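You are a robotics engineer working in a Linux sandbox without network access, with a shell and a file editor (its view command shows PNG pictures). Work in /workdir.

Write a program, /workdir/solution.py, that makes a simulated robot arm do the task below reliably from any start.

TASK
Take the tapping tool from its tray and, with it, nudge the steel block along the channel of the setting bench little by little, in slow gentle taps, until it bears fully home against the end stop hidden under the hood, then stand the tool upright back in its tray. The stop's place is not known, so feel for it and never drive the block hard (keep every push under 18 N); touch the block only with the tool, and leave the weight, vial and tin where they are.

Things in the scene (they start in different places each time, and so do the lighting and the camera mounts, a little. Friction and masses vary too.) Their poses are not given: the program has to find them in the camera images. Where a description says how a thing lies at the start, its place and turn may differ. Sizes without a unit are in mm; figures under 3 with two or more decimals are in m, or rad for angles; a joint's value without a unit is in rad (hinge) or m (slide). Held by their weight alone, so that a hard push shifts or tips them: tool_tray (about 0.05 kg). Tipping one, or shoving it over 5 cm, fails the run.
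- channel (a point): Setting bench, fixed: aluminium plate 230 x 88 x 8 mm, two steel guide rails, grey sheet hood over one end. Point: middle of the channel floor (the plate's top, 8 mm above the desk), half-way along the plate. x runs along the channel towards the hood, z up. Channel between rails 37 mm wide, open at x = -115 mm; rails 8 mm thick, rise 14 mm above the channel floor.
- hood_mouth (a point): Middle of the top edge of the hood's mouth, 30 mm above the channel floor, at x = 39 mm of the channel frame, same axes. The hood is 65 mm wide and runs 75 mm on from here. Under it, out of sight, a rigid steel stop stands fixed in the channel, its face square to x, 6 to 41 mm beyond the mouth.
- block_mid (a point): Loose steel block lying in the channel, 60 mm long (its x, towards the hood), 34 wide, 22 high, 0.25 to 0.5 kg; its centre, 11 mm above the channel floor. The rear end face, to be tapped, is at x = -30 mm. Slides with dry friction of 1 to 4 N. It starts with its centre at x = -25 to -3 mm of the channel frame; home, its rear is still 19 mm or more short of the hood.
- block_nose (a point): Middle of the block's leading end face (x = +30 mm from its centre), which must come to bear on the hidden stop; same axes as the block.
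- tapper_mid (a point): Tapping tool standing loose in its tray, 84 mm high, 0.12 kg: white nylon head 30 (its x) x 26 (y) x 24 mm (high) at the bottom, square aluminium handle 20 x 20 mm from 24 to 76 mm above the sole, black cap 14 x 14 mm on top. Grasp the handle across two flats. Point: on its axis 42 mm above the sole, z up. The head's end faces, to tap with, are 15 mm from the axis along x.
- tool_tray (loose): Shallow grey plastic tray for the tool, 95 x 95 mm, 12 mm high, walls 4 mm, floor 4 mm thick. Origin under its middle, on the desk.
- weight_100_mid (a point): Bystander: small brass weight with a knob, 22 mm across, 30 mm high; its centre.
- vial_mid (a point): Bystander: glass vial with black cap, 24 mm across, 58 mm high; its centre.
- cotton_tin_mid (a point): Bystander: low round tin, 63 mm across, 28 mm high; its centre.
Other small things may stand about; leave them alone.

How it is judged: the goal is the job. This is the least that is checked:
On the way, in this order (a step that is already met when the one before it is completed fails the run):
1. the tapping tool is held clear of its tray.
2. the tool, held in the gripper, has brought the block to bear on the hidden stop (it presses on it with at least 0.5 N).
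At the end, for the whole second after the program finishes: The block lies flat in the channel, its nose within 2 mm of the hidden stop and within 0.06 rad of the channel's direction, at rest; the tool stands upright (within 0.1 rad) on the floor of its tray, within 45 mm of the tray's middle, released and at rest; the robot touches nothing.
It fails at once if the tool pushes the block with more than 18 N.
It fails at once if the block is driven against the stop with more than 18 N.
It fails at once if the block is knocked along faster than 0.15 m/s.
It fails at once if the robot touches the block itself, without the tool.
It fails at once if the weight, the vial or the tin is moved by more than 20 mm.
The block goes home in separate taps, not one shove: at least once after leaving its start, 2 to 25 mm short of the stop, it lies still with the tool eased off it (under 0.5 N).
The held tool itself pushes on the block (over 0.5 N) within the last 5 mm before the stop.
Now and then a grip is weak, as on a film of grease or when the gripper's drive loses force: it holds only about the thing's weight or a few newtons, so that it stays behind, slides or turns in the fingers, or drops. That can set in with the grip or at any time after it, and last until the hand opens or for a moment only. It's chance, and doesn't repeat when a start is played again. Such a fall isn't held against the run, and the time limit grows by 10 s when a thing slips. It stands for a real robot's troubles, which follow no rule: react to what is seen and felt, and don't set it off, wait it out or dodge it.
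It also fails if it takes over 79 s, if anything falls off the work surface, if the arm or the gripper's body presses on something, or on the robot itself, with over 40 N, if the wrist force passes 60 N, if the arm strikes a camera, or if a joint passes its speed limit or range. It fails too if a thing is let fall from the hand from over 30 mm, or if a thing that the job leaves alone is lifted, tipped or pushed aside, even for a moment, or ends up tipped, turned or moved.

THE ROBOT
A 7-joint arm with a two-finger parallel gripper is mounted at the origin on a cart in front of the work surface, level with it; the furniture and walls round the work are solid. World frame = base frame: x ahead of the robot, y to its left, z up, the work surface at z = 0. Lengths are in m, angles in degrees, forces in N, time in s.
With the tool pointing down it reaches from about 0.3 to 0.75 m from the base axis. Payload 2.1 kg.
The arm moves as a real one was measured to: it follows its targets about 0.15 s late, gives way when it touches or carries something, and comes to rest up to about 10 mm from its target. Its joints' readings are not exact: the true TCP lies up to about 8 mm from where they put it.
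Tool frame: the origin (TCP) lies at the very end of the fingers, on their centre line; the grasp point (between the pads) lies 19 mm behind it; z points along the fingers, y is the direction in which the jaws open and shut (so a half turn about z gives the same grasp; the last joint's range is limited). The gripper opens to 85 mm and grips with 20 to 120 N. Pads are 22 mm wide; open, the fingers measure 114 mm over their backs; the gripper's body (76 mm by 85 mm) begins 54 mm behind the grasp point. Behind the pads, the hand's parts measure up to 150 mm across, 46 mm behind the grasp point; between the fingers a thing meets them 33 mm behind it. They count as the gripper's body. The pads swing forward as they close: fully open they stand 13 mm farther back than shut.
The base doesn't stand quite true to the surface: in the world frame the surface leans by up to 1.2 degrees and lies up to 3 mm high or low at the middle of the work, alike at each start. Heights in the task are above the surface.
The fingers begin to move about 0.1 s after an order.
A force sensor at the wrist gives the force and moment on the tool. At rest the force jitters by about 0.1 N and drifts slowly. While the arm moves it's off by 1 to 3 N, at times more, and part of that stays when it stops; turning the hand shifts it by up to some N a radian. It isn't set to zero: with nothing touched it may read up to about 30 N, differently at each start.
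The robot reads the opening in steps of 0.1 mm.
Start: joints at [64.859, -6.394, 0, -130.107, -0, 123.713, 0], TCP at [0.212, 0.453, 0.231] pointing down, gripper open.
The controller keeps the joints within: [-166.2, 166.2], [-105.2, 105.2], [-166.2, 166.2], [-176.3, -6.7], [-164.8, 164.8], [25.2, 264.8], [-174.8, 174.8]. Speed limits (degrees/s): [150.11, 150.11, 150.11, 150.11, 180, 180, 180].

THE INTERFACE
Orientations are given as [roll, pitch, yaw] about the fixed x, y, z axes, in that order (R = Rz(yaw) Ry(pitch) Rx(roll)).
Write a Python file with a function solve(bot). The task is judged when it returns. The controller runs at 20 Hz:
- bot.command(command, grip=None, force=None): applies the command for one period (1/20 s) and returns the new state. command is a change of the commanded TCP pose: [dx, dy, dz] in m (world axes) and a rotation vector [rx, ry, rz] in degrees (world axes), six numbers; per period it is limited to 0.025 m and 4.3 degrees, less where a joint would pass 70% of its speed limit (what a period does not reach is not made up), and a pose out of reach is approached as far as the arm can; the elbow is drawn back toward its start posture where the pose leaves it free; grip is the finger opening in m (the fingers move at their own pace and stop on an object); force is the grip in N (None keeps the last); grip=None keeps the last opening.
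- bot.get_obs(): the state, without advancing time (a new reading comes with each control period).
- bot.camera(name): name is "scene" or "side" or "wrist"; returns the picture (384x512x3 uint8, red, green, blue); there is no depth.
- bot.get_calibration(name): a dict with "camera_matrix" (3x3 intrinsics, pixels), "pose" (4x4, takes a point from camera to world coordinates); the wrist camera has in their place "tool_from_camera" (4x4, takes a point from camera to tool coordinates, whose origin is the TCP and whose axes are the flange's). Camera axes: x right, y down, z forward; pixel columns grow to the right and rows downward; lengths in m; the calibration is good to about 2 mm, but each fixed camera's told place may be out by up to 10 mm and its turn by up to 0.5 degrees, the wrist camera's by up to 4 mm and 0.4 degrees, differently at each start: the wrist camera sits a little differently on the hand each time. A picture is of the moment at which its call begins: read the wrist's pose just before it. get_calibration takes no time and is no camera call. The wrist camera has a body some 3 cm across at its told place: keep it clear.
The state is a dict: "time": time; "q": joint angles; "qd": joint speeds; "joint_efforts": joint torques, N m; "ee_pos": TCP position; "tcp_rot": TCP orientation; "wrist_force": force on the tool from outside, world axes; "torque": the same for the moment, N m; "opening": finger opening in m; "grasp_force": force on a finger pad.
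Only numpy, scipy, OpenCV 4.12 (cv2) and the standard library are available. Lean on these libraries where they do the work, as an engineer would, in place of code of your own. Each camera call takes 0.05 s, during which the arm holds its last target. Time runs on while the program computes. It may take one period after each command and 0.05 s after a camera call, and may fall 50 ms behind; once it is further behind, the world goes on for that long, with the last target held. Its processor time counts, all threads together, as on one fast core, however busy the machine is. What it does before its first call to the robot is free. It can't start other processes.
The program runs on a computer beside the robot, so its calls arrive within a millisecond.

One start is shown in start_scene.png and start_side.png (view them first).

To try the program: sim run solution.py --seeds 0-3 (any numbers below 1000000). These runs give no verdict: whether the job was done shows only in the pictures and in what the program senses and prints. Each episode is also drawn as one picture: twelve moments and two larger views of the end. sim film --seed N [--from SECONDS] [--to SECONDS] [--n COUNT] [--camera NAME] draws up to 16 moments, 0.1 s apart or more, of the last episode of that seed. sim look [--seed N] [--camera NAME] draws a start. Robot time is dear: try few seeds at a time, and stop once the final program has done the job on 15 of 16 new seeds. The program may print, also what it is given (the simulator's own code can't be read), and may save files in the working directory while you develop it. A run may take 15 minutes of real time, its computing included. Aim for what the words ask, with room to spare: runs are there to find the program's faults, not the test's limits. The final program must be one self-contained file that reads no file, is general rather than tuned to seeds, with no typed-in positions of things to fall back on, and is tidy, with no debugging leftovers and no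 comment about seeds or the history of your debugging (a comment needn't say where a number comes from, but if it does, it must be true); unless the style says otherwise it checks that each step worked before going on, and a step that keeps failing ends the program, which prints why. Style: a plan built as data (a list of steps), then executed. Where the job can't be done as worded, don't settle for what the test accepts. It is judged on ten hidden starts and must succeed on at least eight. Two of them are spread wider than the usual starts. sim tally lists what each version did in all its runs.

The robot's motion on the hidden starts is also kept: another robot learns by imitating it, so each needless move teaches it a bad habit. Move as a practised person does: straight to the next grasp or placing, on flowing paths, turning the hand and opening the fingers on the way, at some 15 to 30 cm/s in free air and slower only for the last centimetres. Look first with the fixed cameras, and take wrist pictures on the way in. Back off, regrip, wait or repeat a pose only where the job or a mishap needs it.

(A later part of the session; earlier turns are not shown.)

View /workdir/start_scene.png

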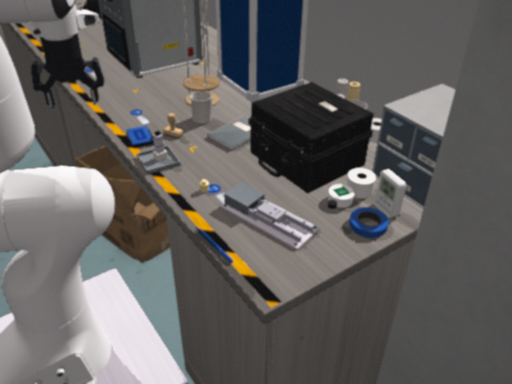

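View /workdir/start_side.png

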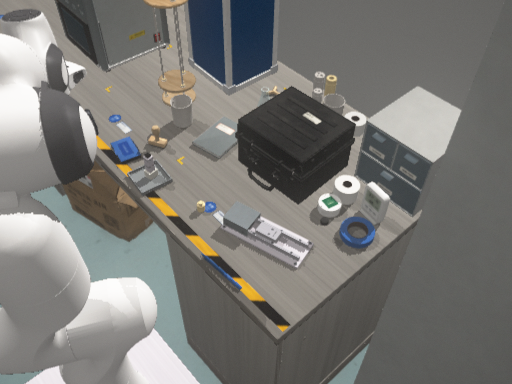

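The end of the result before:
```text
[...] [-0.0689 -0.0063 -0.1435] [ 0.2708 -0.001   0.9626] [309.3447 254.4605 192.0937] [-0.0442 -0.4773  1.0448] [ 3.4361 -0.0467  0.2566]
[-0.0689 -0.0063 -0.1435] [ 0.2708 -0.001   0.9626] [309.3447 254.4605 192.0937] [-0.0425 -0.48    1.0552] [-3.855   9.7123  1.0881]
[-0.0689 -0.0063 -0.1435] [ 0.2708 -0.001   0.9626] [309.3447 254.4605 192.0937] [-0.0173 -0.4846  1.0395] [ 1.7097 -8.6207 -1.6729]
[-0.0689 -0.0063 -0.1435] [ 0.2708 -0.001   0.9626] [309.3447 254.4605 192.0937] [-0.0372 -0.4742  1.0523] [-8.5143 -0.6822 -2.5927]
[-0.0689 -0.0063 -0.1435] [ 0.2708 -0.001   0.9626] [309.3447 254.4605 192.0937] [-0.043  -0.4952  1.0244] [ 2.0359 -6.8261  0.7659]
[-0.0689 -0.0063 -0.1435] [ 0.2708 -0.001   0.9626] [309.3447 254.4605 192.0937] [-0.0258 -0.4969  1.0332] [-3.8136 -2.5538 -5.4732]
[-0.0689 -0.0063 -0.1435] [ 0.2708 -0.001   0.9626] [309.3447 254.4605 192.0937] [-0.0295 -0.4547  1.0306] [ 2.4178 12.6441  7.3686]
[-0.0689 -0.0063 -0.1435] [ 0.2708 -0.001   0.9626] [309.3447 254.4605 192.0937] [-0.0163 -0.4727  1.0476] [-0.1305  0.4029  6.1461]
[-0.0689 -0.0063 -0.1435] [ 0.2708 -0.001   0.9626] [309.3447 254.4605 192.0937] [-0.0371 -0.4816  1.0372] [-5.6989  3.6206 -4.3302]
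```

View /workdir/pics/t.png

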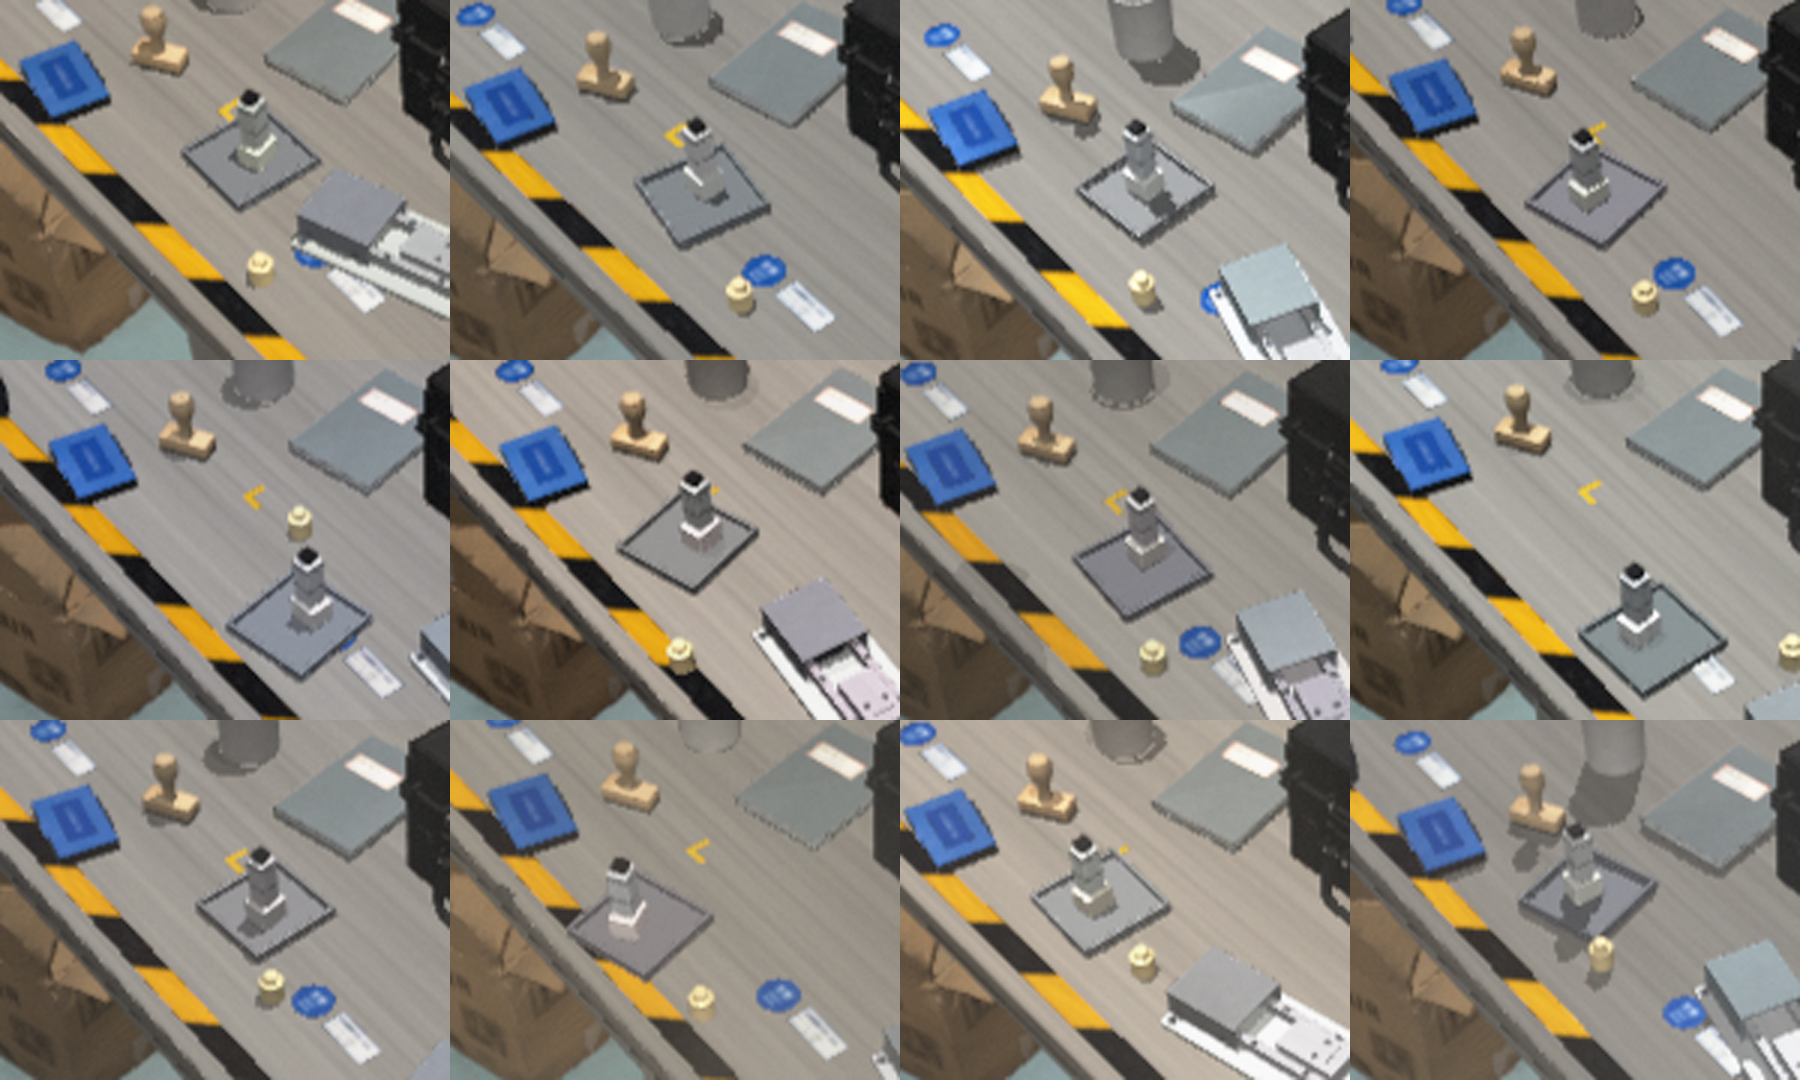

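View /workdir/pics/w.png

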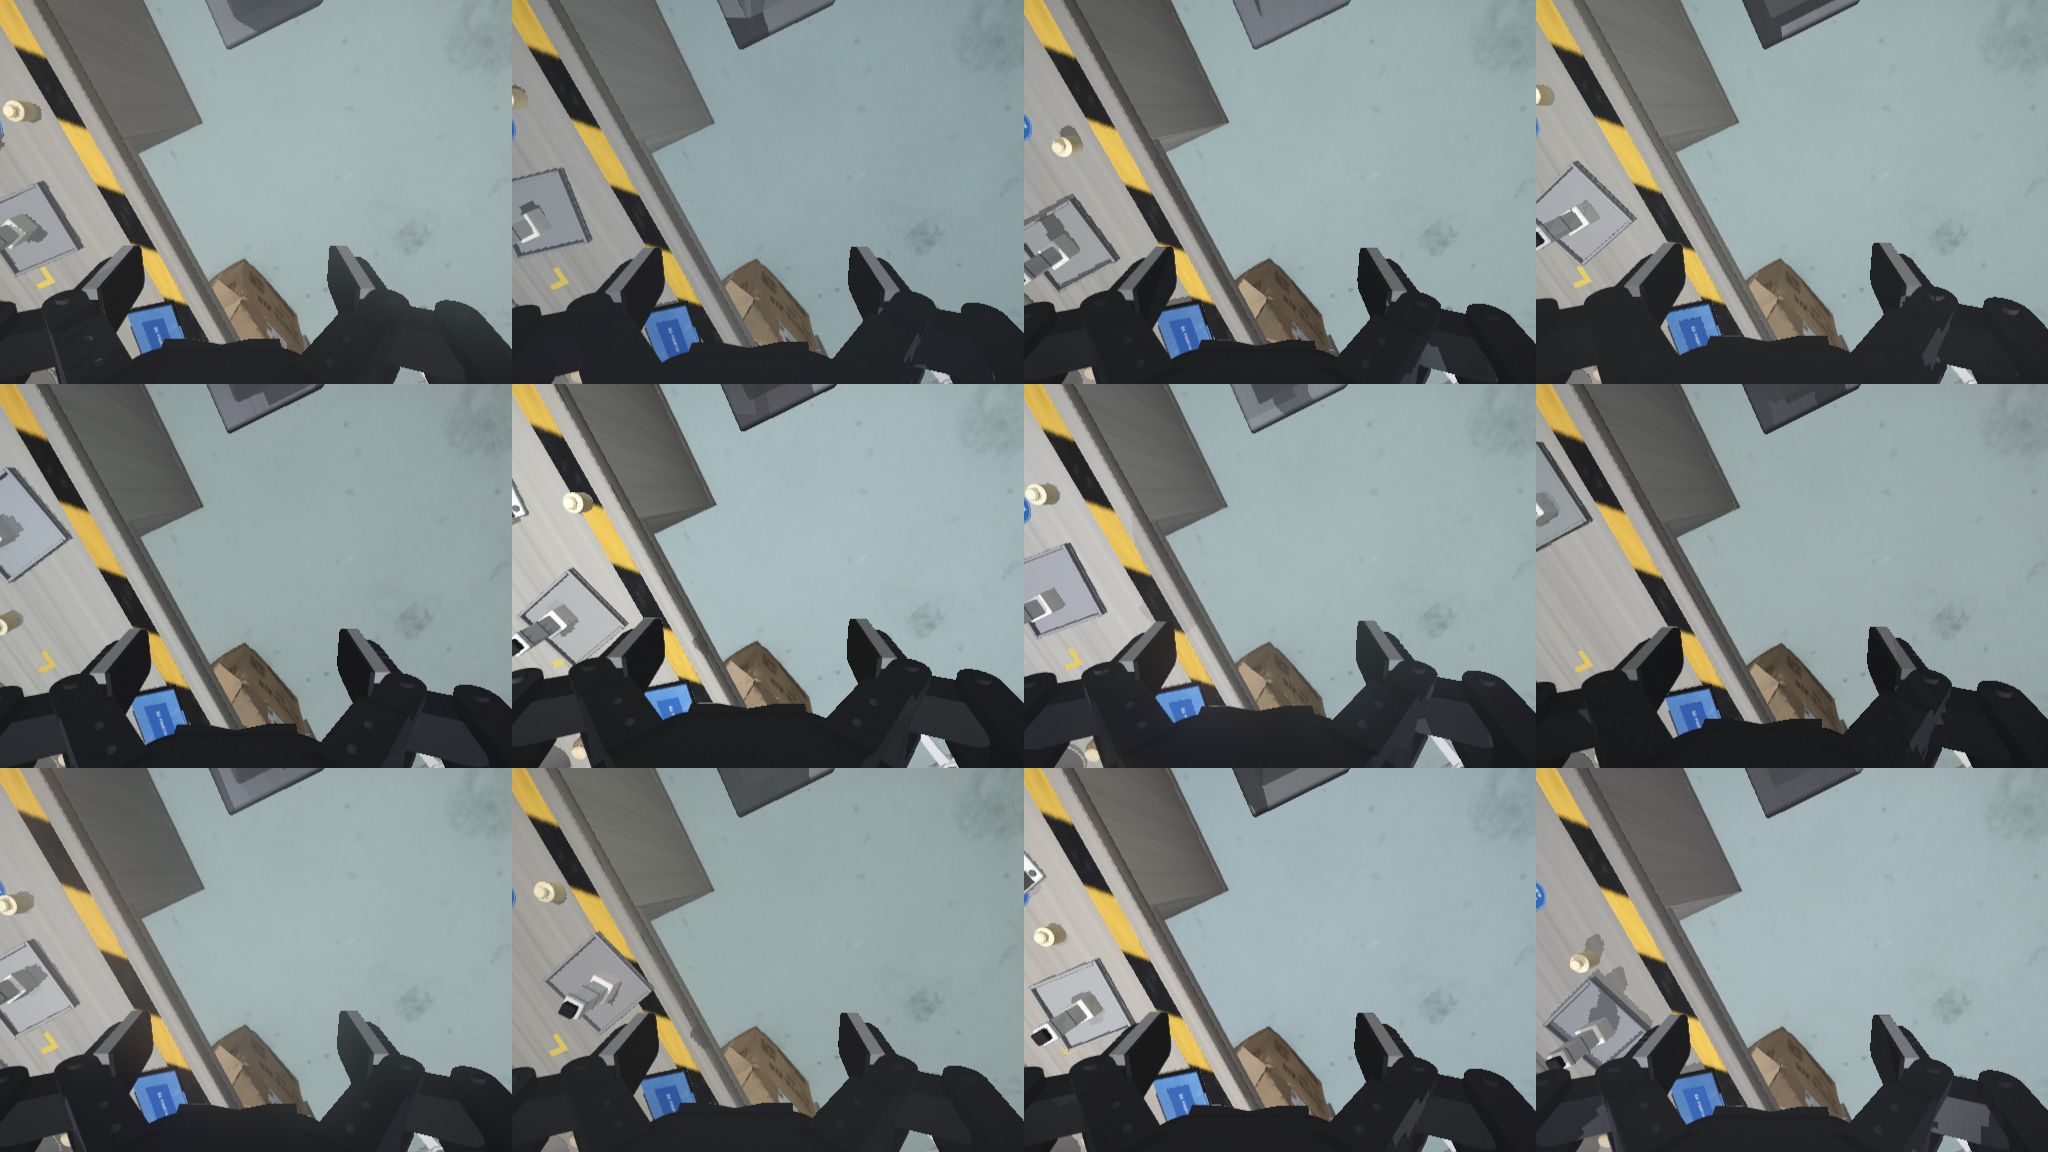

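```bash
cd /workdir; cat > dev/coarse.py <<'E'
import numpy as np, cv2
cv2.setNumThreads(1)
AREA=(0.27,0.80,-0.45,0.72)
def top_view(img,cal,z,res):
    X,Y=np.meshgrid(np.arange(AREA[0],AREA[1],res),np.arange(AREA[2],AREA[3],res))
    T=np.linalg.inv(cal['pose']); M=np.array(cal['camera_matrix'])@T[:3]
    H=np.c_[M[:,0]*res,M[:,1]*res,M@[AREA[0],AREA[2],z,1]]
    return cv2.warpPerspective(img,H,X.shape[::-1],flags=cv2.INTER_LINEAR|cv2.WARP_INVERSE_MAP,borderMode=cv2.BORDER_REPLICATE)
def stencil(rects,yaw,half,res):
    n=int(half/res); k=np.zeros((2*n+1,2*n+1),np.uint8)
    R=np.array([[np.cos(yaw),-np.sin(yaw)],[np.sin(yaw),np.cos(yaw)]])
    for x0,x1,y0,y1,v in rects:
        p=np.array([[x0,y0],[x1,y0],[x1,y1],[x0,y1]])*1e-3@R.T/res+n
        cv2.fillConvexPoly(k,np.round(p*16).astype(np.int32),v,cv2.LINE_AA,4)
    return k.astype(np.float32),n
def sweep(view,rects,yaws,half,res):
    best=None
    S=[]
    for a in yaws:
        k,n=stencil(rects,a,half,res)
        S.append(cv2.matchTemplate(cv2.copyMakeBorder(view,n,n,n,n,cv2.BORDER_REPLICATE),k,cv2.TM_CCOEFF_NORMED))
    S=np.array(S); return S.max(0),yaws[S.argmax(0)]
def agree(maps,res,r=0.018):
    k=np.ones((2*int(r/res)+1,)*2,np.uint8)
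    tot=sum(cv2.dilate(m,k) for m in maps)+0.05*sum(maps)
    iy,ix=np.unravel_index(tot.argmax(),tot.shape)
    out=[]
    for m in maps:
        mask=np.zeros(m.shape,np.uint8); cv2.circle(mask,(int(ix),int(iy)),int(1.5*r/res),1,-1)
        _,v,_,p=cv2.minMaxLoc(m,mask); out.append((p,v))
    t2=tot.copy(); cv2.circle(t2,(int(ix),int(iy)),int(.1/res),0,-1)
    return out,tot.max(),t2.max()
def xy(p,res): return np.array([AREA[0]+p[0]*res,AREA[2]+p[1]*res])
def find_bench(shots):
    res=0.005; maps=[];ya=[]
    for img,cal in shots:
        g=top_view(img.min(2).astype(np.float32),cal,0.012,res)
        g=cv2.morphologyEx(g,cv2.MORPH_TOPHAT,np.ones((25,25),np.uint8))
        g=np.maximum(g,25)+np.random.rand(*g.shape).astype('f')
        m,a=sweep(g,[(-113,113,-42,42,255),(-113,39,-24,24,180),(39,115,-32,32,40)],np.radians(np.arange(0,360,8.)),0.125,res)
        maps.append(m);ya.append(a)
    out,a,b=agree(maps,res)
    return [(*xy(p,res),y[p[1],p[0]],v) for (p,v),y in zip(out,ya)],a,b
def find_tray(shots):
    res=0.003; maps=[];ya=[];caps=[]
    for img,cal in shots:
        L=np.log(img.max(2).astype(np.float32)+10)
        g=top_view(np.minimum(cv2.morphologyEx(L,cv2.MORPH_BLACKHAT,np.ones((5,5),np.uint8)),0.4),cal,0.008,res)
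        m,a=sweep(g+np.random.rand(*g.shape).astype('f')*.02,[(-48,48,-48,48,255),(-41,41,-41,41,0)],np.radians(np.arange(0,90,6.)),0.066,res)
        cap=top_view(cv2.GaussianBlur(cv2.morphologyEx(L,cv2.MORPH_BLACKHAT,np.ones((11,11),np.uint8)),(0,0),1.2),cal,0.085,res)
        caps.append(cap)
        maps.append(m+0.3*np.minimum(cv2.dilate(cap,np.ones((17,17),np.uint8)),1.0));ya.append(a)
    out,a,b=agree(maps,res)
    r=[]
    for (p,v),y,c in zip(out,ya,caps):
        mask=np.zeros(c.shape,np.uint8); cv2.circle(mask,p,int(.04/res),1,-1)
        _,cv,_,cp=cv2.minMaxLoc(c,mask)
        r.append((*xy(p,res),y[p[1],p[0]],v,*xy(cp,res),cv))
    return r,a,b
if __name__=='__main__':
    import glob,pickle,time
    np.set_printoptions(precision=3,suppress=True,linewidth=200)
    for f in sorted(glob.glob('data/cap*')):
        d=pickle.load(open(f,'rb')); sh=[(d[n],d[n+'_cal']) for n in('side','scene')]
        t=time.process_time(); b=find_bench(sh); t1=time.process_time(); r=find_tray(sh); t2=time.process_time()
        print(np.array(b[0]).ravel(),np.array(b[1:]),'%.2f'%(t1-t)); print('      ',np.array(r[0]).ravel(),np.array(r[1:]),'%.2f'%(t2-t1))
E
python3 dev/coarse.py
```

```text
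[0.79  0.06  3.211 0.636 0.795 0.08  3.351 0.638] [1.336 1.29 ] 0.17
       [0.483 0.393 0.    1.008 0.489 0.387 1.31  0.489 0.405 1.466 1.064 0.495 0.402 1.033] [2.148 1.236] 0.11
[ 0.48  -0.045  4.328  0.738  0.49  -0.05   4.328  0.764] [1.573 1.49 ] 0.14
       [0.465 0.384 1.361 0.999 0.477 0.39  1.123 0.48  0.396 1.361 0.824 0.495 0.405 0.735] [1.886 1.129] 0.11
[0.435 0.715 4.747 0.632 0.425 0.715 4.747 0.68 ] [1.375 1.356] 0.12
       [0.498 0.444 0.105 1.01  0.501 0.444 1.041 0.486 0.441 0.105 0.939 0.489 0.444 0.934] [2.025 1.182] 0.09
[0.425 0.21  4.747 0.659 0.42  0.205 1.536 0.672] [1.396 1.297] 0.11
       [0.462 0.39  0.314 1.052 0.459 0.393 1.133 0.453 0.393 0.314 1.065 0.45  0.396 0.937] [2.206 1.176] 0.09
[0.44  0.715 4.747 0.614 0.43  0.715 4.747 0.676] [1.352 1.288] 0.12
       [0.453 0.315 0.209 1.064 0.468 0.315 1.277 0.447 0.318 0.209 1.099 0.462 0.318 1.013] [2.256 1.22 ] 0.09
[0.795 0.08  3.211 0.622 0.795 0.075 3.351 0.629] [1.314 1.139] 0.11
       [0.459 0.441 0.209 1.062 0.471 0.432 1.282 0.456 0.429 0.209 1.092 0.468 0.423 1.014] [2.235 1.298] 0.09
[0.79  0.07  3.211 0.708 0.795 0.085 3.211 0.673] [1.448 1.329] 0.12
       [0.468 0.378 1.466 1.051 0.48  0.387 0.948 0.465 0.384 1.466 0.982 0.48  0.396 0.772] [2.122 1.21 ] 0.09
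[ 0.43  -0.045  4.468  0.622  0.425 -0.055  4.468  0.639] [1.324 1.289] 0.11
       [0.438 0.282 0.105 1.011 0.435 0.294 1.239 0.438 0.273 0.    1.023 0.435 0.285 0.947] [2.125 1.363] 0.10
[0.79  0.08  3.351 0.704 0.795 0.09  3.351 0.61 ] [1.379 1.309] 0.15
       [0.48  0.402 0.105 1.016 0.477 0.393 1.024 0.492 0.411 0.    1.039 0.489 0.408 1.057] [2.131 1.276] 0.10
[ 0.47  -0.015  4.468  0.722  0.48  -0.02   4.468  0.721] [1.51  1.453] 0.16
       [0.408 0.438 0.314 0.87  0.402 0.441 0.795 0.423 0.438 0.314 0.846 0.414 0.447 0.718] [1.781 1.12 ] 0.12
[0.49  0.085 4.887 0.679 0.5   0.09  4.887 0.68 ] [1.423 1.327] 0.15
       [0.459 0.414 1.466 0.978 0.456 0.42  0.872 0.468 0.426 1.466 0.949 0.465 0.429 0.859] [1.998 1.166] 0.11
[0.72  0.08  3.211 0.63  0.7   0.065 3.211 0.672] [1.363 1.361] 0.11
       [0.483 0.462 0.314 0.876 0.48  0.468 0.666 0.462 0.441 0.314 0.869 0.462 0.447 0.966] [1.797 1.125] 0.10
```

```bash
cd /workdir; python3 - <<'E'
s=open('dev/coarse.py').read()
a=s.index('def find_bench'); b=s.index('def find_tray')
s=s[:a]+'''def find_bench(shots):
    res=0.004; maps=[];ya=[]
    yaws=np.radians(np.arange(0,360,7.5))
    ks=[]
    for a in yaws:
        plus=stencil([(-114,39,-43,43,255),(-114,39,-25,25,100)],a,0.135,res)[0]
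        minus=stencil([(-127,60,-56,56,255),(-116,60,-45,45,0),(48,114,-28,28,110)],a,0.135,res)[0]
        ks.append(plus/plus.sum()-minus/minus.sum())
    for img,cal in shots:
        g=top_view(np.log(img.min(2).astype(np.float32)+10),cal,0.010,res)
        desk=np.median(g[g>np.percentile(g,50)-0.0])
        g=np.clip((g-desk-0.05)/0.25,0,1)
        S=np.array([cv2.filter2D(g,-1,k,borderType=cv2.BORDER_REPLICATE) for k in ks])
        maps.append(S.max(0));ya.append(yaws[S.argmax(0)])
    out,a,b=agree(maps,res)
    return [(*xy(p,res),y[p[1],p[0]],v) for (p,v),y in zip(out,ya)],a,b
'''+s[b:]
open('dev/coarse.py','w').write(s)
E
python3 dev/coarse.py | grep -v '^  '
```

```text
[0.522 0.19  1.833 0.586 0.526 0.198 1.833 0.549] [1.189 1.041] 0.38
[ 0.482 -0.038  4.32   0.73   0.494 -0.038  4.32   0.758] [1.558 1.279] 0.32
[0.454 0.106 4.451 0.702 0.438 0.098 4.451 0.728] [1.493 1.268] 0.32
[0.514 0.014 1.571 0.633 0.506 0.014 1.571 0.606] [1.297 1.145] 0.33
[0.538 0.102 1.44  0.699 0.534 0.102 1.44  0.669] [1.434 1.228] 0.33
[0.466 0.186 1.44  0.723 0.462 0.178 1.44  0.702] [1.493 1.191] 0.34
[0.458 0.066 4.451 0.664 0.458 0.074 4.451 0.673] [1.404 1.066] 0.34
[ 0.438 -0.038  4.581  0.647  0.43  -0.046  4.451  0.652] [1.362 1.139] 0.29
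[0.502 0.038 1.833 0.635 0.51  0.038 1.833 0.585] [1.278 1.194] 0.28
[0.49  0.062 1.309 0.734 0.498 0.05  1.309 0.731] [1.526 1.265] 0.32
[0.478 0.162 1.702 0.695 0.486 0.17  1.702 0.678] [1.435 1.274] 0.33
[0.49  0.102 4.581 0.586 0.466 0.086 4.451 0.618] [1.253 1.012] 0.33
```

```bash
cd /workdir; (sed '/^if __name__/,$d' dev/coarse.py; cat <<'E'
import pickle,time
from scipy.spatial.transform import Rotation as Rot
def solve(bot):
    sh=[(bot.camera(n),bot.get_calibration(n)) for n in('side','scene')]
    b=np.array(find_bench(sh)[0])[0]; t=np.array(find_tray(sh)[0])[0]
    if np.sin(b[2])<0: b[2]-=np.pi
    o=bot.get_obs(); cur=np.r_[o['ee_pos'],o['tcp_rot'][2]]
    log=[];pics=[]
    def pic():
        o=bot.get_obs(); pics.append((o,bot.camera('wrist')))
    def go(p,T,hold=8,mid=False):
        nonlocal cur
        a=cur.copy(); n=int(T*20)
        for i in range(1,n+1+hold):
            s=min(i/n,1); s=s**3*(10-15*s+6*s*s); q=a+(np.array(p)-a)*s; d=q-cur; cur=q
            log.append((cur,bot.command([*d[:3],0,0,d[3]])))
            if mid and i in(int(n*.6),int(n*.8)): pic()
        pic()
    pic()
    go([t[4],t[5],0.15,90],1.8,mid=True)
    go([t[4],t[5],0.11,90],0.6)
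    go([t[4],t[5],0.13,0],1.8)
    u=np.array([np.cos(b[2]),np.sin(b[2])]); y=np.degrees(b[2])
    go([*(b[:2]-0.07*u),0.12,y-90],1.8,mid=True)
    go([*(b[:2]-0.07*u),0.07,y-90],.8)
    go([*(b[:2]-0.07*u),0.12,y],1.8)
    go([*(b[:2]-0.07*u),0.07,y],.8)
    pickle.dump(dict(sh=sh,b=b,t=t,log=log,pics=pics,cal=bot.get_calibration('wrist')),open('/workdir/data/ex_%d.pkl'%time.time_ns(),'wb'))
E
) > dev/ex.py; sim run dev/ex.py --seeds 0-2; cat > dev/v.py <<'E'
import glob,pickle,cv2,numpy as np
np.set_printoptions(precision=4,suppress=True,linewidth=200)
for k,f in enumerate(sorted(glob.glob('data/ex_*'))):
    d=pickle.load(open(f,'rb')); o=[p[1] for p in d['pics']]
    cv2.imwrite('pics/ex%d.png'%k,np.vstack([np.hstack(o[i:i+4]) for i in range(0,12,4)])[...,::-1])
    if k==0:
        for c,o in d['log'][::3]: print('%.2f'%o['time'],c,(o['ee_pos']-c[:3])*1e3,o['tcp_rot'].round(2),o['wrist_force'].round(2))
E
python3 dev/v.py
```

View /workdir/pics/ex0.png

```text
seed 0: ran (14.43 s, 0.23 s of it while the program computed)
  peaks (forces smoothed over 0.04 s; joint_speed as a share of its limit): {'wrist_N': 3.39, 'joint_speed': 0.47}
seed 1: ran (14.49 s, 0.29 s of it while the program computed)
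  peaks (forces smoothed over 0.04 s; joint_speed as a share of its limit): {'wrist_N': 1.87, 'joint_speed': 0.47}
seed 2: ran (14.41 s, 0.21 s of it while the program computed)
  peaks (forces smoothed over 0.04 s; joint_speed as a share of its limit): {'wrist_N': 2.83, 'joint_speed': 0.47}
seed 0 drawn, picture: /workdir/pics/film_15_0.png
seed 1 drawn, picture: /workdir/pics/film_15_1.png
seed 2 drawn, picture: /workdir/pics/film_15_2.png
3 run
0.43 [ 0.2123  0.4523  0.2312 64.8631] [-0.0427  0.0065  0.024 ] [-180.      0.02   64.86] [  3.75   7.33 -12.24]
0.58 [ 0.2153  0.4516  0.2303 65.1479] [-3.086   0.7445  0.9573] [-180.      0.02   64.86] [  3.73   7.36 -12.28]
0.73 [ 0.2265  0.449   0.2269 66.2092] [-12.7902   2.6365   4.322 ] [-179.98    0.02   64.76] [  2.8    7.44 -12.17]
0.88 [ 0.248   0.4439  0.2203 68.2509] [-24.9359   2.6081   8.7091] [-179.88    0.27   65.3 ] [  2.32   7.43 -12.18]
1.03 [ 0.2792  0.4366  0.2107 71.2106] [-35.2159   0.4503  11.4849] [-179.71    0.56   66.82] [  3.11   7.95 -11.44]
1.18 [ 0.3173  0.4276  0.199  74.8315] [-41.7625   0.0828  13.6315] [-179.66    0.4    69.32] [  3.32   7.01 -12.05]
1.33 [ 0.3584  0.4179  0.1864 78.7358] [-44.0558  -0.4163  14.8429] [-179.86    0.29   72.65] [  2.02   7.67 -12.48]
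1.53 [ 0.398   0.4086  0.1742 82.497 ] [-28.1699  -5.9687  10.2952] [179.53   0.55  77.77] [  4.16   7.53 -12.78]
1.68 [ 0.4319  0.4006  0.1639 85.7131] [-34.0023  -3.7189  10.6139] [179.46   0.89  80.86] [  2.39   7.58 -12.63]
1.83 [ 0.4568  0.3948  0.1562 88.0789] [-29.869   -4.062   10.3987] [179.42   0.93  84.02] [  3.04   7.69 -12.15]
2.03 [ 0.4713  0.3913  0.1517 89.4589] [-13.5272  -8.0244   4.3152] [179.58   1.    86.84] [  4.04   7.3  -12.5 ]
2.18 [ 0.4766  0.3901  0.1501 89.9604] [-7.784  -6.668   2.0923] [179.47   1.02  88.36] [  2.5    7.58 -12.61]
2.33 [ 0.477  0.39   0.15  90.   ] [-1.9134 -6.6512  0.7349] [179.38   0.99  89.12] [  3.19   7.65 -12.34]
2.48 [ 0.477  0.39   0.15  90.   ] [-1.3962 -5.4338  0.5989] [179.42   0.86  89.37] [  2.56   7.16 -12.29]
2.63 [ 0.477  0.39   0.15  90.   ] [-2.015  -4.2798  0.6879] [179.49   0.75  89.45] [  2.71   7.35 -12.24]
2.83 [ 0.477   0.39    0.1486 90.    ] [-2.0909 -4.2038  1.9399] [179.59   0.65  89.42] [  2.87   7.27 -12.24]
2.98 [ 0.477   0.39    0.1361 90.    ] [-2.4065 -4.2144 13.5332] [179.71   0.63  89.42] [  2.89   7.08 -11.48]
3.13 [ 0.477   0.39    0.1184 90.    ] [-4.0682 -5.2925 21.947 ] [-179.76    1.05   89.44] [  2.62   7.33 -11.32]
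3.28 [ 0.477   0.39    0.1102 90.    ] [-4.1074 -5.7771 10.4972] [-179.52    1.37   89.47] [  3.08   7.03 -12.8 ]
3.43 [ 0.477  0.39   0.11  90.   ] [-3.1745 -5.1351 -2.2996] [-179.51    1.43   89.49] [  2.74   7.42 -13.06]
3.58 [ 0.477  0.39   0.11  90.   ] [-2.252  -4.1488 -2.3597] [-179.6     1.24   89.48] [  2.79   7.37 -12.17]
3.73 [ 0.477  0.39   0.11  90.   ] [-2.0126 -3.7299 -2.0305] [-179.58    1.14   89.46] [  2.74   7.31 -12.36]
3.93 [ 0.477   0.39    0.1101 89.5421] [-2.243  -3.481  -2.2076] [-179.5     1.06   89.45] [  2.63   7.3  -12.5 ]
4.08 [ 0.477   0.39    0.1107 86.8056] [-2.1925 -3.5079 -2.8298] [-179.47    1.02   89.43] [  2.65   7.24 -12.27]
4.23 [ 0.477   0.39    0.1121 80.6836] [-1.5008 -3.7949 -3.8813] [-179.53    1.01   87.8 ] [  2.91   6.88 -12.14]
4.38 [ 0.477   0.39    0.1142 71.1111] [-0.8184 -3.1617 -5.2129] [-179.69    0.97   82.75] [  2.16   7.86 -12.44]
4.53 [ 0.477   0.39    0.1169 58.8043] [ 0.4198 -2.4384 -6.6627] [-179.93    0.86   74.3 ] [  3.62   8.13 -12.81]
4.68 [ 0.477  0.39   0.12  45.   ] [ 2.1189 -2.4116 -7.5975] [179.84   0.63  63.03] [  3.52   6.   -12.03]
4.83 [ 0.477   0.39    0.1231 31.1957] [ 3.0066 -1.5696 -7.5417] [179.62   0.28  50.6 ] [  4.36   7.03 -12.81]
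4.98 [ 0.477   0.39    0.1258 18.8889] [ 3.7347 -0.639  -7.1604] [179.51  -0.12  37.86] [  5.44   6.8  -11.83]
5.13 [0.477  0.39   0.1279 9.3164] [ 4.6125 -0.2867 -6.7393] [179.52  -0.48  25.68] [  4.06   6.25 -13.44]
5.28 [0.477  0.39   0.1293 3.1944] [ 5.3024 -0.022  -6.1453] [179.62  -0.76  15.62] [  5.61   5.83 -12.59]
5.43 [0.477  0.39   0.1299 0.4579] [ 5.6579  0.2156 -5.5481] [179.74  -0.92   8.66] [  5.27   5.98 -12.37]
5.58 [0.477 0.39  0.13  0.   ] [ 5.6637  0.3149 -5.1772] [179.82  -0.95   4.89] [  5.25   5.86 -12.1 ]
5.73 [0.477 0.39  0.13  0.   ] [ 5.6414  0.3365 -5.114 ] [179.85  -0.96   3.49] [  5.64   5.69 -12.14]
5.88 [0.477 0.39  0.13  0.   ] [ 5.659   0.3089 -5.1095] [179.85  -0.96   3.06] [  5.49   5.74 -12.22]
6.08 [ 0.477   0.3899  0.13   -0.0046] [ 5.2184  0.9191 -5.1857] [179.88  -0.93   2.87] [  5.48   6.04 -12.44]
6.23 [ 0.4767  0.3843  0.1299 -0.2595] [ 5.0939  6.8714 -5.1951] [179.94  -0.87   2.8 ] [  5.24   5.96 -12.31]
6.38 [ 0.4758  0.3635  0.1295 -1.2092] [ 7.5034 23.5609 -5.0249] [179.94  -0.7    2.37] [  5.36   6.79 -12.03]
6.53 [ 0.4741  0.3235  0.1287 -3.0364] [ 9.7366 43.7976 -6.3562] [179.63   0.04   0.79] [  4.41   6.48 -12.16]
6.68 [ 0.4715  0.2655  0.1275 -5.6851] [10.6726 59.7621 -6.8427] [178.91   1.28  -1.84] [  7.12   6.89 -11.68]
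6.83 [ 0.4684  0.1946  0.126  -8.9255] [13.3454 68.0394 -5.5183] [178.4    1.95  -4.81] [  6.62   5.71 -11.53]
6.98 [  0.465    0.1181   0.1245 -12.4195] [13.6823 68.5582 -4.8298] [178.29   2.2   -8.23] [  6.3    5.66 -11.64]
7.18 [  0.4617   0.0444   0.123  -15.7855] [ 8.0156 39.2198 -4.1889] [178.66   2.15 -12.93] [  5.13   2.46 -11.58]
7.33 [  0.4589  -0.0187   0.1217 -18.6636] [ 3.8076 53.5781 -1.9871] [179.26   1.9  -15.25] [  5.82   5.86 -12.11]
7.48 [  0.4569  -0.065    0.1208 -20.7807] [ 2.0281 45.3544 -2.1043] [179.4    1.65 -17.84] [  5.41   5.54 -12.55]
7.68 [  0.4557  -0.0921   0.1202 -22.0158] [-1.5019 16.7419 -1.6947] [179.62   1.42 -20.22] [  4.54   3.56 -12.15]
7.83 [  0.4552  -0.1019   0.12   -22.4646] [-2.739  12.3159 -1.2263] [179.68   1.24 -20.89] [  5.69   5.29 -12.19]
7.98 [  0.4552  -0.1027   0.12   -22.5   ] [-4.2816  2.7502 -1.0209] [179.72   1.13 -21.32] [  4.94   3.97 -12.33]
8.13 [  0.4552  -0.1027   0.12   -22.5   ] [-4.2819  2.3547 -0.9405] [179.7    1.11 -21.24] [  5.44   4.78 -12.34]
8.28 [  0.4552  -0.1027   0.12   -22.5   ] [-3.7855  4.3594 -0.8351] [179.68   1.09 -20.97] [  5.59   5.06 -12.34]
8.48 [  0.4552  -0.1027   0.1192 -22.5   ] [-3.8981  3.6758  0.0615] [179.65   1.08 -21.05] [  5.46   4.77 -12.15]
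8.63 [  0.4552  -0.1027   0.111  -22.5   ] [-3.9369  3.4632  8.2854] [179.63   1.07 -21.07] [  5.56   4.79 -12.28]
8.78 [  0.4552  -0.1027   0.095  -22.5   ] [-4.5987  3.2031 20.3257] [179.49   0.99 -21.  ] [  6.45   4.99 -11.41]
8.93 [  0.4552  -0.1027   0.079  -22.5   ] [-6.6314  3.0573 21.3379] [179.27   1.03 -20.92] [  4.33   4.92 -11.55]
9.08 [  0.4552  -0.1027   0.0708 -22.5   ] [-7.0573  2.9387 11.0668] [179.1    1.15 -20.88] [  4.82   4.41 -12.23]
9.23 [  0.4552  -0.1027   0.07   -22.5   ] [-6.4707  2.5253  0.2804] [178.98   1.15 -20.86] [  5.42   5.01 -13.12]
9.38 [  0.4552  -0.1027   0.07   -22.5   ] [-5.563   2.3118 -1.1568] [179.03   1.02 -20.87] [  5.53   4.96 -12.12]
9.53 [  0.4552  -0.1027   0.07   -22.5   ] [-4.857   2.0984 -0.8426] [179.12   0.96 -20.91] [  5.62   4.85 -12.29]
9.73 [  0.4552  -0.1027   0.0701 -22.3583] [-4.8398  2.3671 -1.0673] [179.2    0.99 -20.93] [  5.48   4.84 -12.32]
9.88 [  0.4552  -0.1027   0.0711 -20.5632] [-4.7229  2.642  -2.1218] [179.26   1.   -20.79] [  5.4    4.7  -12.26]
10.03 [  0.4552  -0.1027   0.0738 -15.623 ] [-4.0111  2.8698 -4.5575] [179.37   0.97 -19.28] [  5.52   5.56 -12.75]
10.18 [ 0.4552 -0.1027  0.0785 -7.1543] [-2.2721  2.7786 -8.3035] [179.53   0.86 -15.12] [  5.3    5.65 -12.43]
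10.33 [ 0.4552 -0.1027  0.0849  4.3581] [  0.5496   2.6141 -11.9996] [179.75   0.52  -7.72] [  5.88   5.16 -13.  ]
10.48 [ 0.4552 -0.1027  0.0924 17.8221] [  3.9546   2.5905 -13.6972] [179.88  -0.19   2.68] [  5.96   5.56 -12.25]
10.63 [ 0.4552 -0.1027  0.1002 31.7981] [  5.8839   2.9504 -13.9179] [179.86  -0.7   14.78] [  6.15   5.07 -12.27]
10.78 [ 0.4552 -0.1027  0.1074 44.7598] [  5.9715   3.6457 -12.9127] [179.81  -0.89  27.42] [  3.96   5.79 -12.23]
10.93 [ 0.4552 -0.1027  0.1133 55.3544] [  5.8109   4.0199 -11.0189] [179.66  -0.94  39.95] [  4.95   6.18 -12.5 ]
11.08 [ 0.4552 -0.1027  0.1173 62.6632] [ 5.5692  4.2145 -8.9507] [179.53  -0.92  50.86] [  4.29   6.72 -12.85]
11.23 [ 0.4552 -0.1027  0.1194 66.462 ] [ 5.2303  4.373  -7.0558] [179.45  -0.86  58.92] [  3.71   7.89 -12.06]
11.38 [ 0.4552 -0.1027  0.12   67.4815] [ 4.9497  4.502  -5.6463] [179.41  -0.81  63.69] [  3.67   7.12 -12.23]
11.53 [ 0.4552 -0.1027  0.12   67.5   ] [ 4.7541  4.6325 -5.3108] [179.42  -0.76  65.69] [  3.67   7.25 -12.42]
11.68 [ 0.4552 -0.1027  0.12   67.5   ] [ 4.6881  4.7045 -5.3189] [179.42  -0.73  66.26] [  3.74   7.31 -12.12]
11.83 [ 0.4552 -0.1027  0.12   67.5   ] [ 4.6696  4.6784 -5.3339] [179.42  -0.72  66.41] [  3.72   7.36 -12.35]
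12.03 [ 0.4552 -0.1027  0.1176 67.5   ] [ 4.6669  4.6491 -2.883 ] [179.42  -0.72  66.46] [  3.81   7.31 -12.37]
12.18 [ 0.4552 -0.1027  0.1062 67.5   ] [4.5056 4.6586 8.312 ] [179.43  -0.71  66.48] [  4.12   7.36 -11.91]
12.33 [ 0.4552 -0.1027  0.0892 67.5   ] [-0.4468  5.4168 20.0519] [-179.87   -0.54   66.49] [  3.85   7.71 -10.9 ]
12.48 [ 0.4552 -0.1027  0.0752 67.5   ] [-5.692   5.7595 19.1712] [-178.97   -0.19   66.55] [  3.06   8.08 -11.63]
12.63 [ 0.4552 -0.1027  0.0701 67.5   ] [-6.1224  5.2405  7.2312] [-178.76    0.08   66.64] [  3.33   7.69 -12.25]
12.78 [ 0.4552 -0.1027  0.07   67.5   ] [-5.6356  4.9491 -1.1697] [-178.79    0.18   66.69] [  3.45   7.54 -12.7 ]
12.93 [ 0.4552 -0.1027  0.07   67.5   ] [-4.5236  4.7507 -0.9873] [-178.94    0.15   66.69] [  3.71   7.32 -12.17]
13.08 [ 0.4552 -0.1027  0.07   67.5   ] [-4.0711  4.6006 -0.7018] [-178.98    0.12   66.68] [  3.7    7.35 -12.1 ]
```

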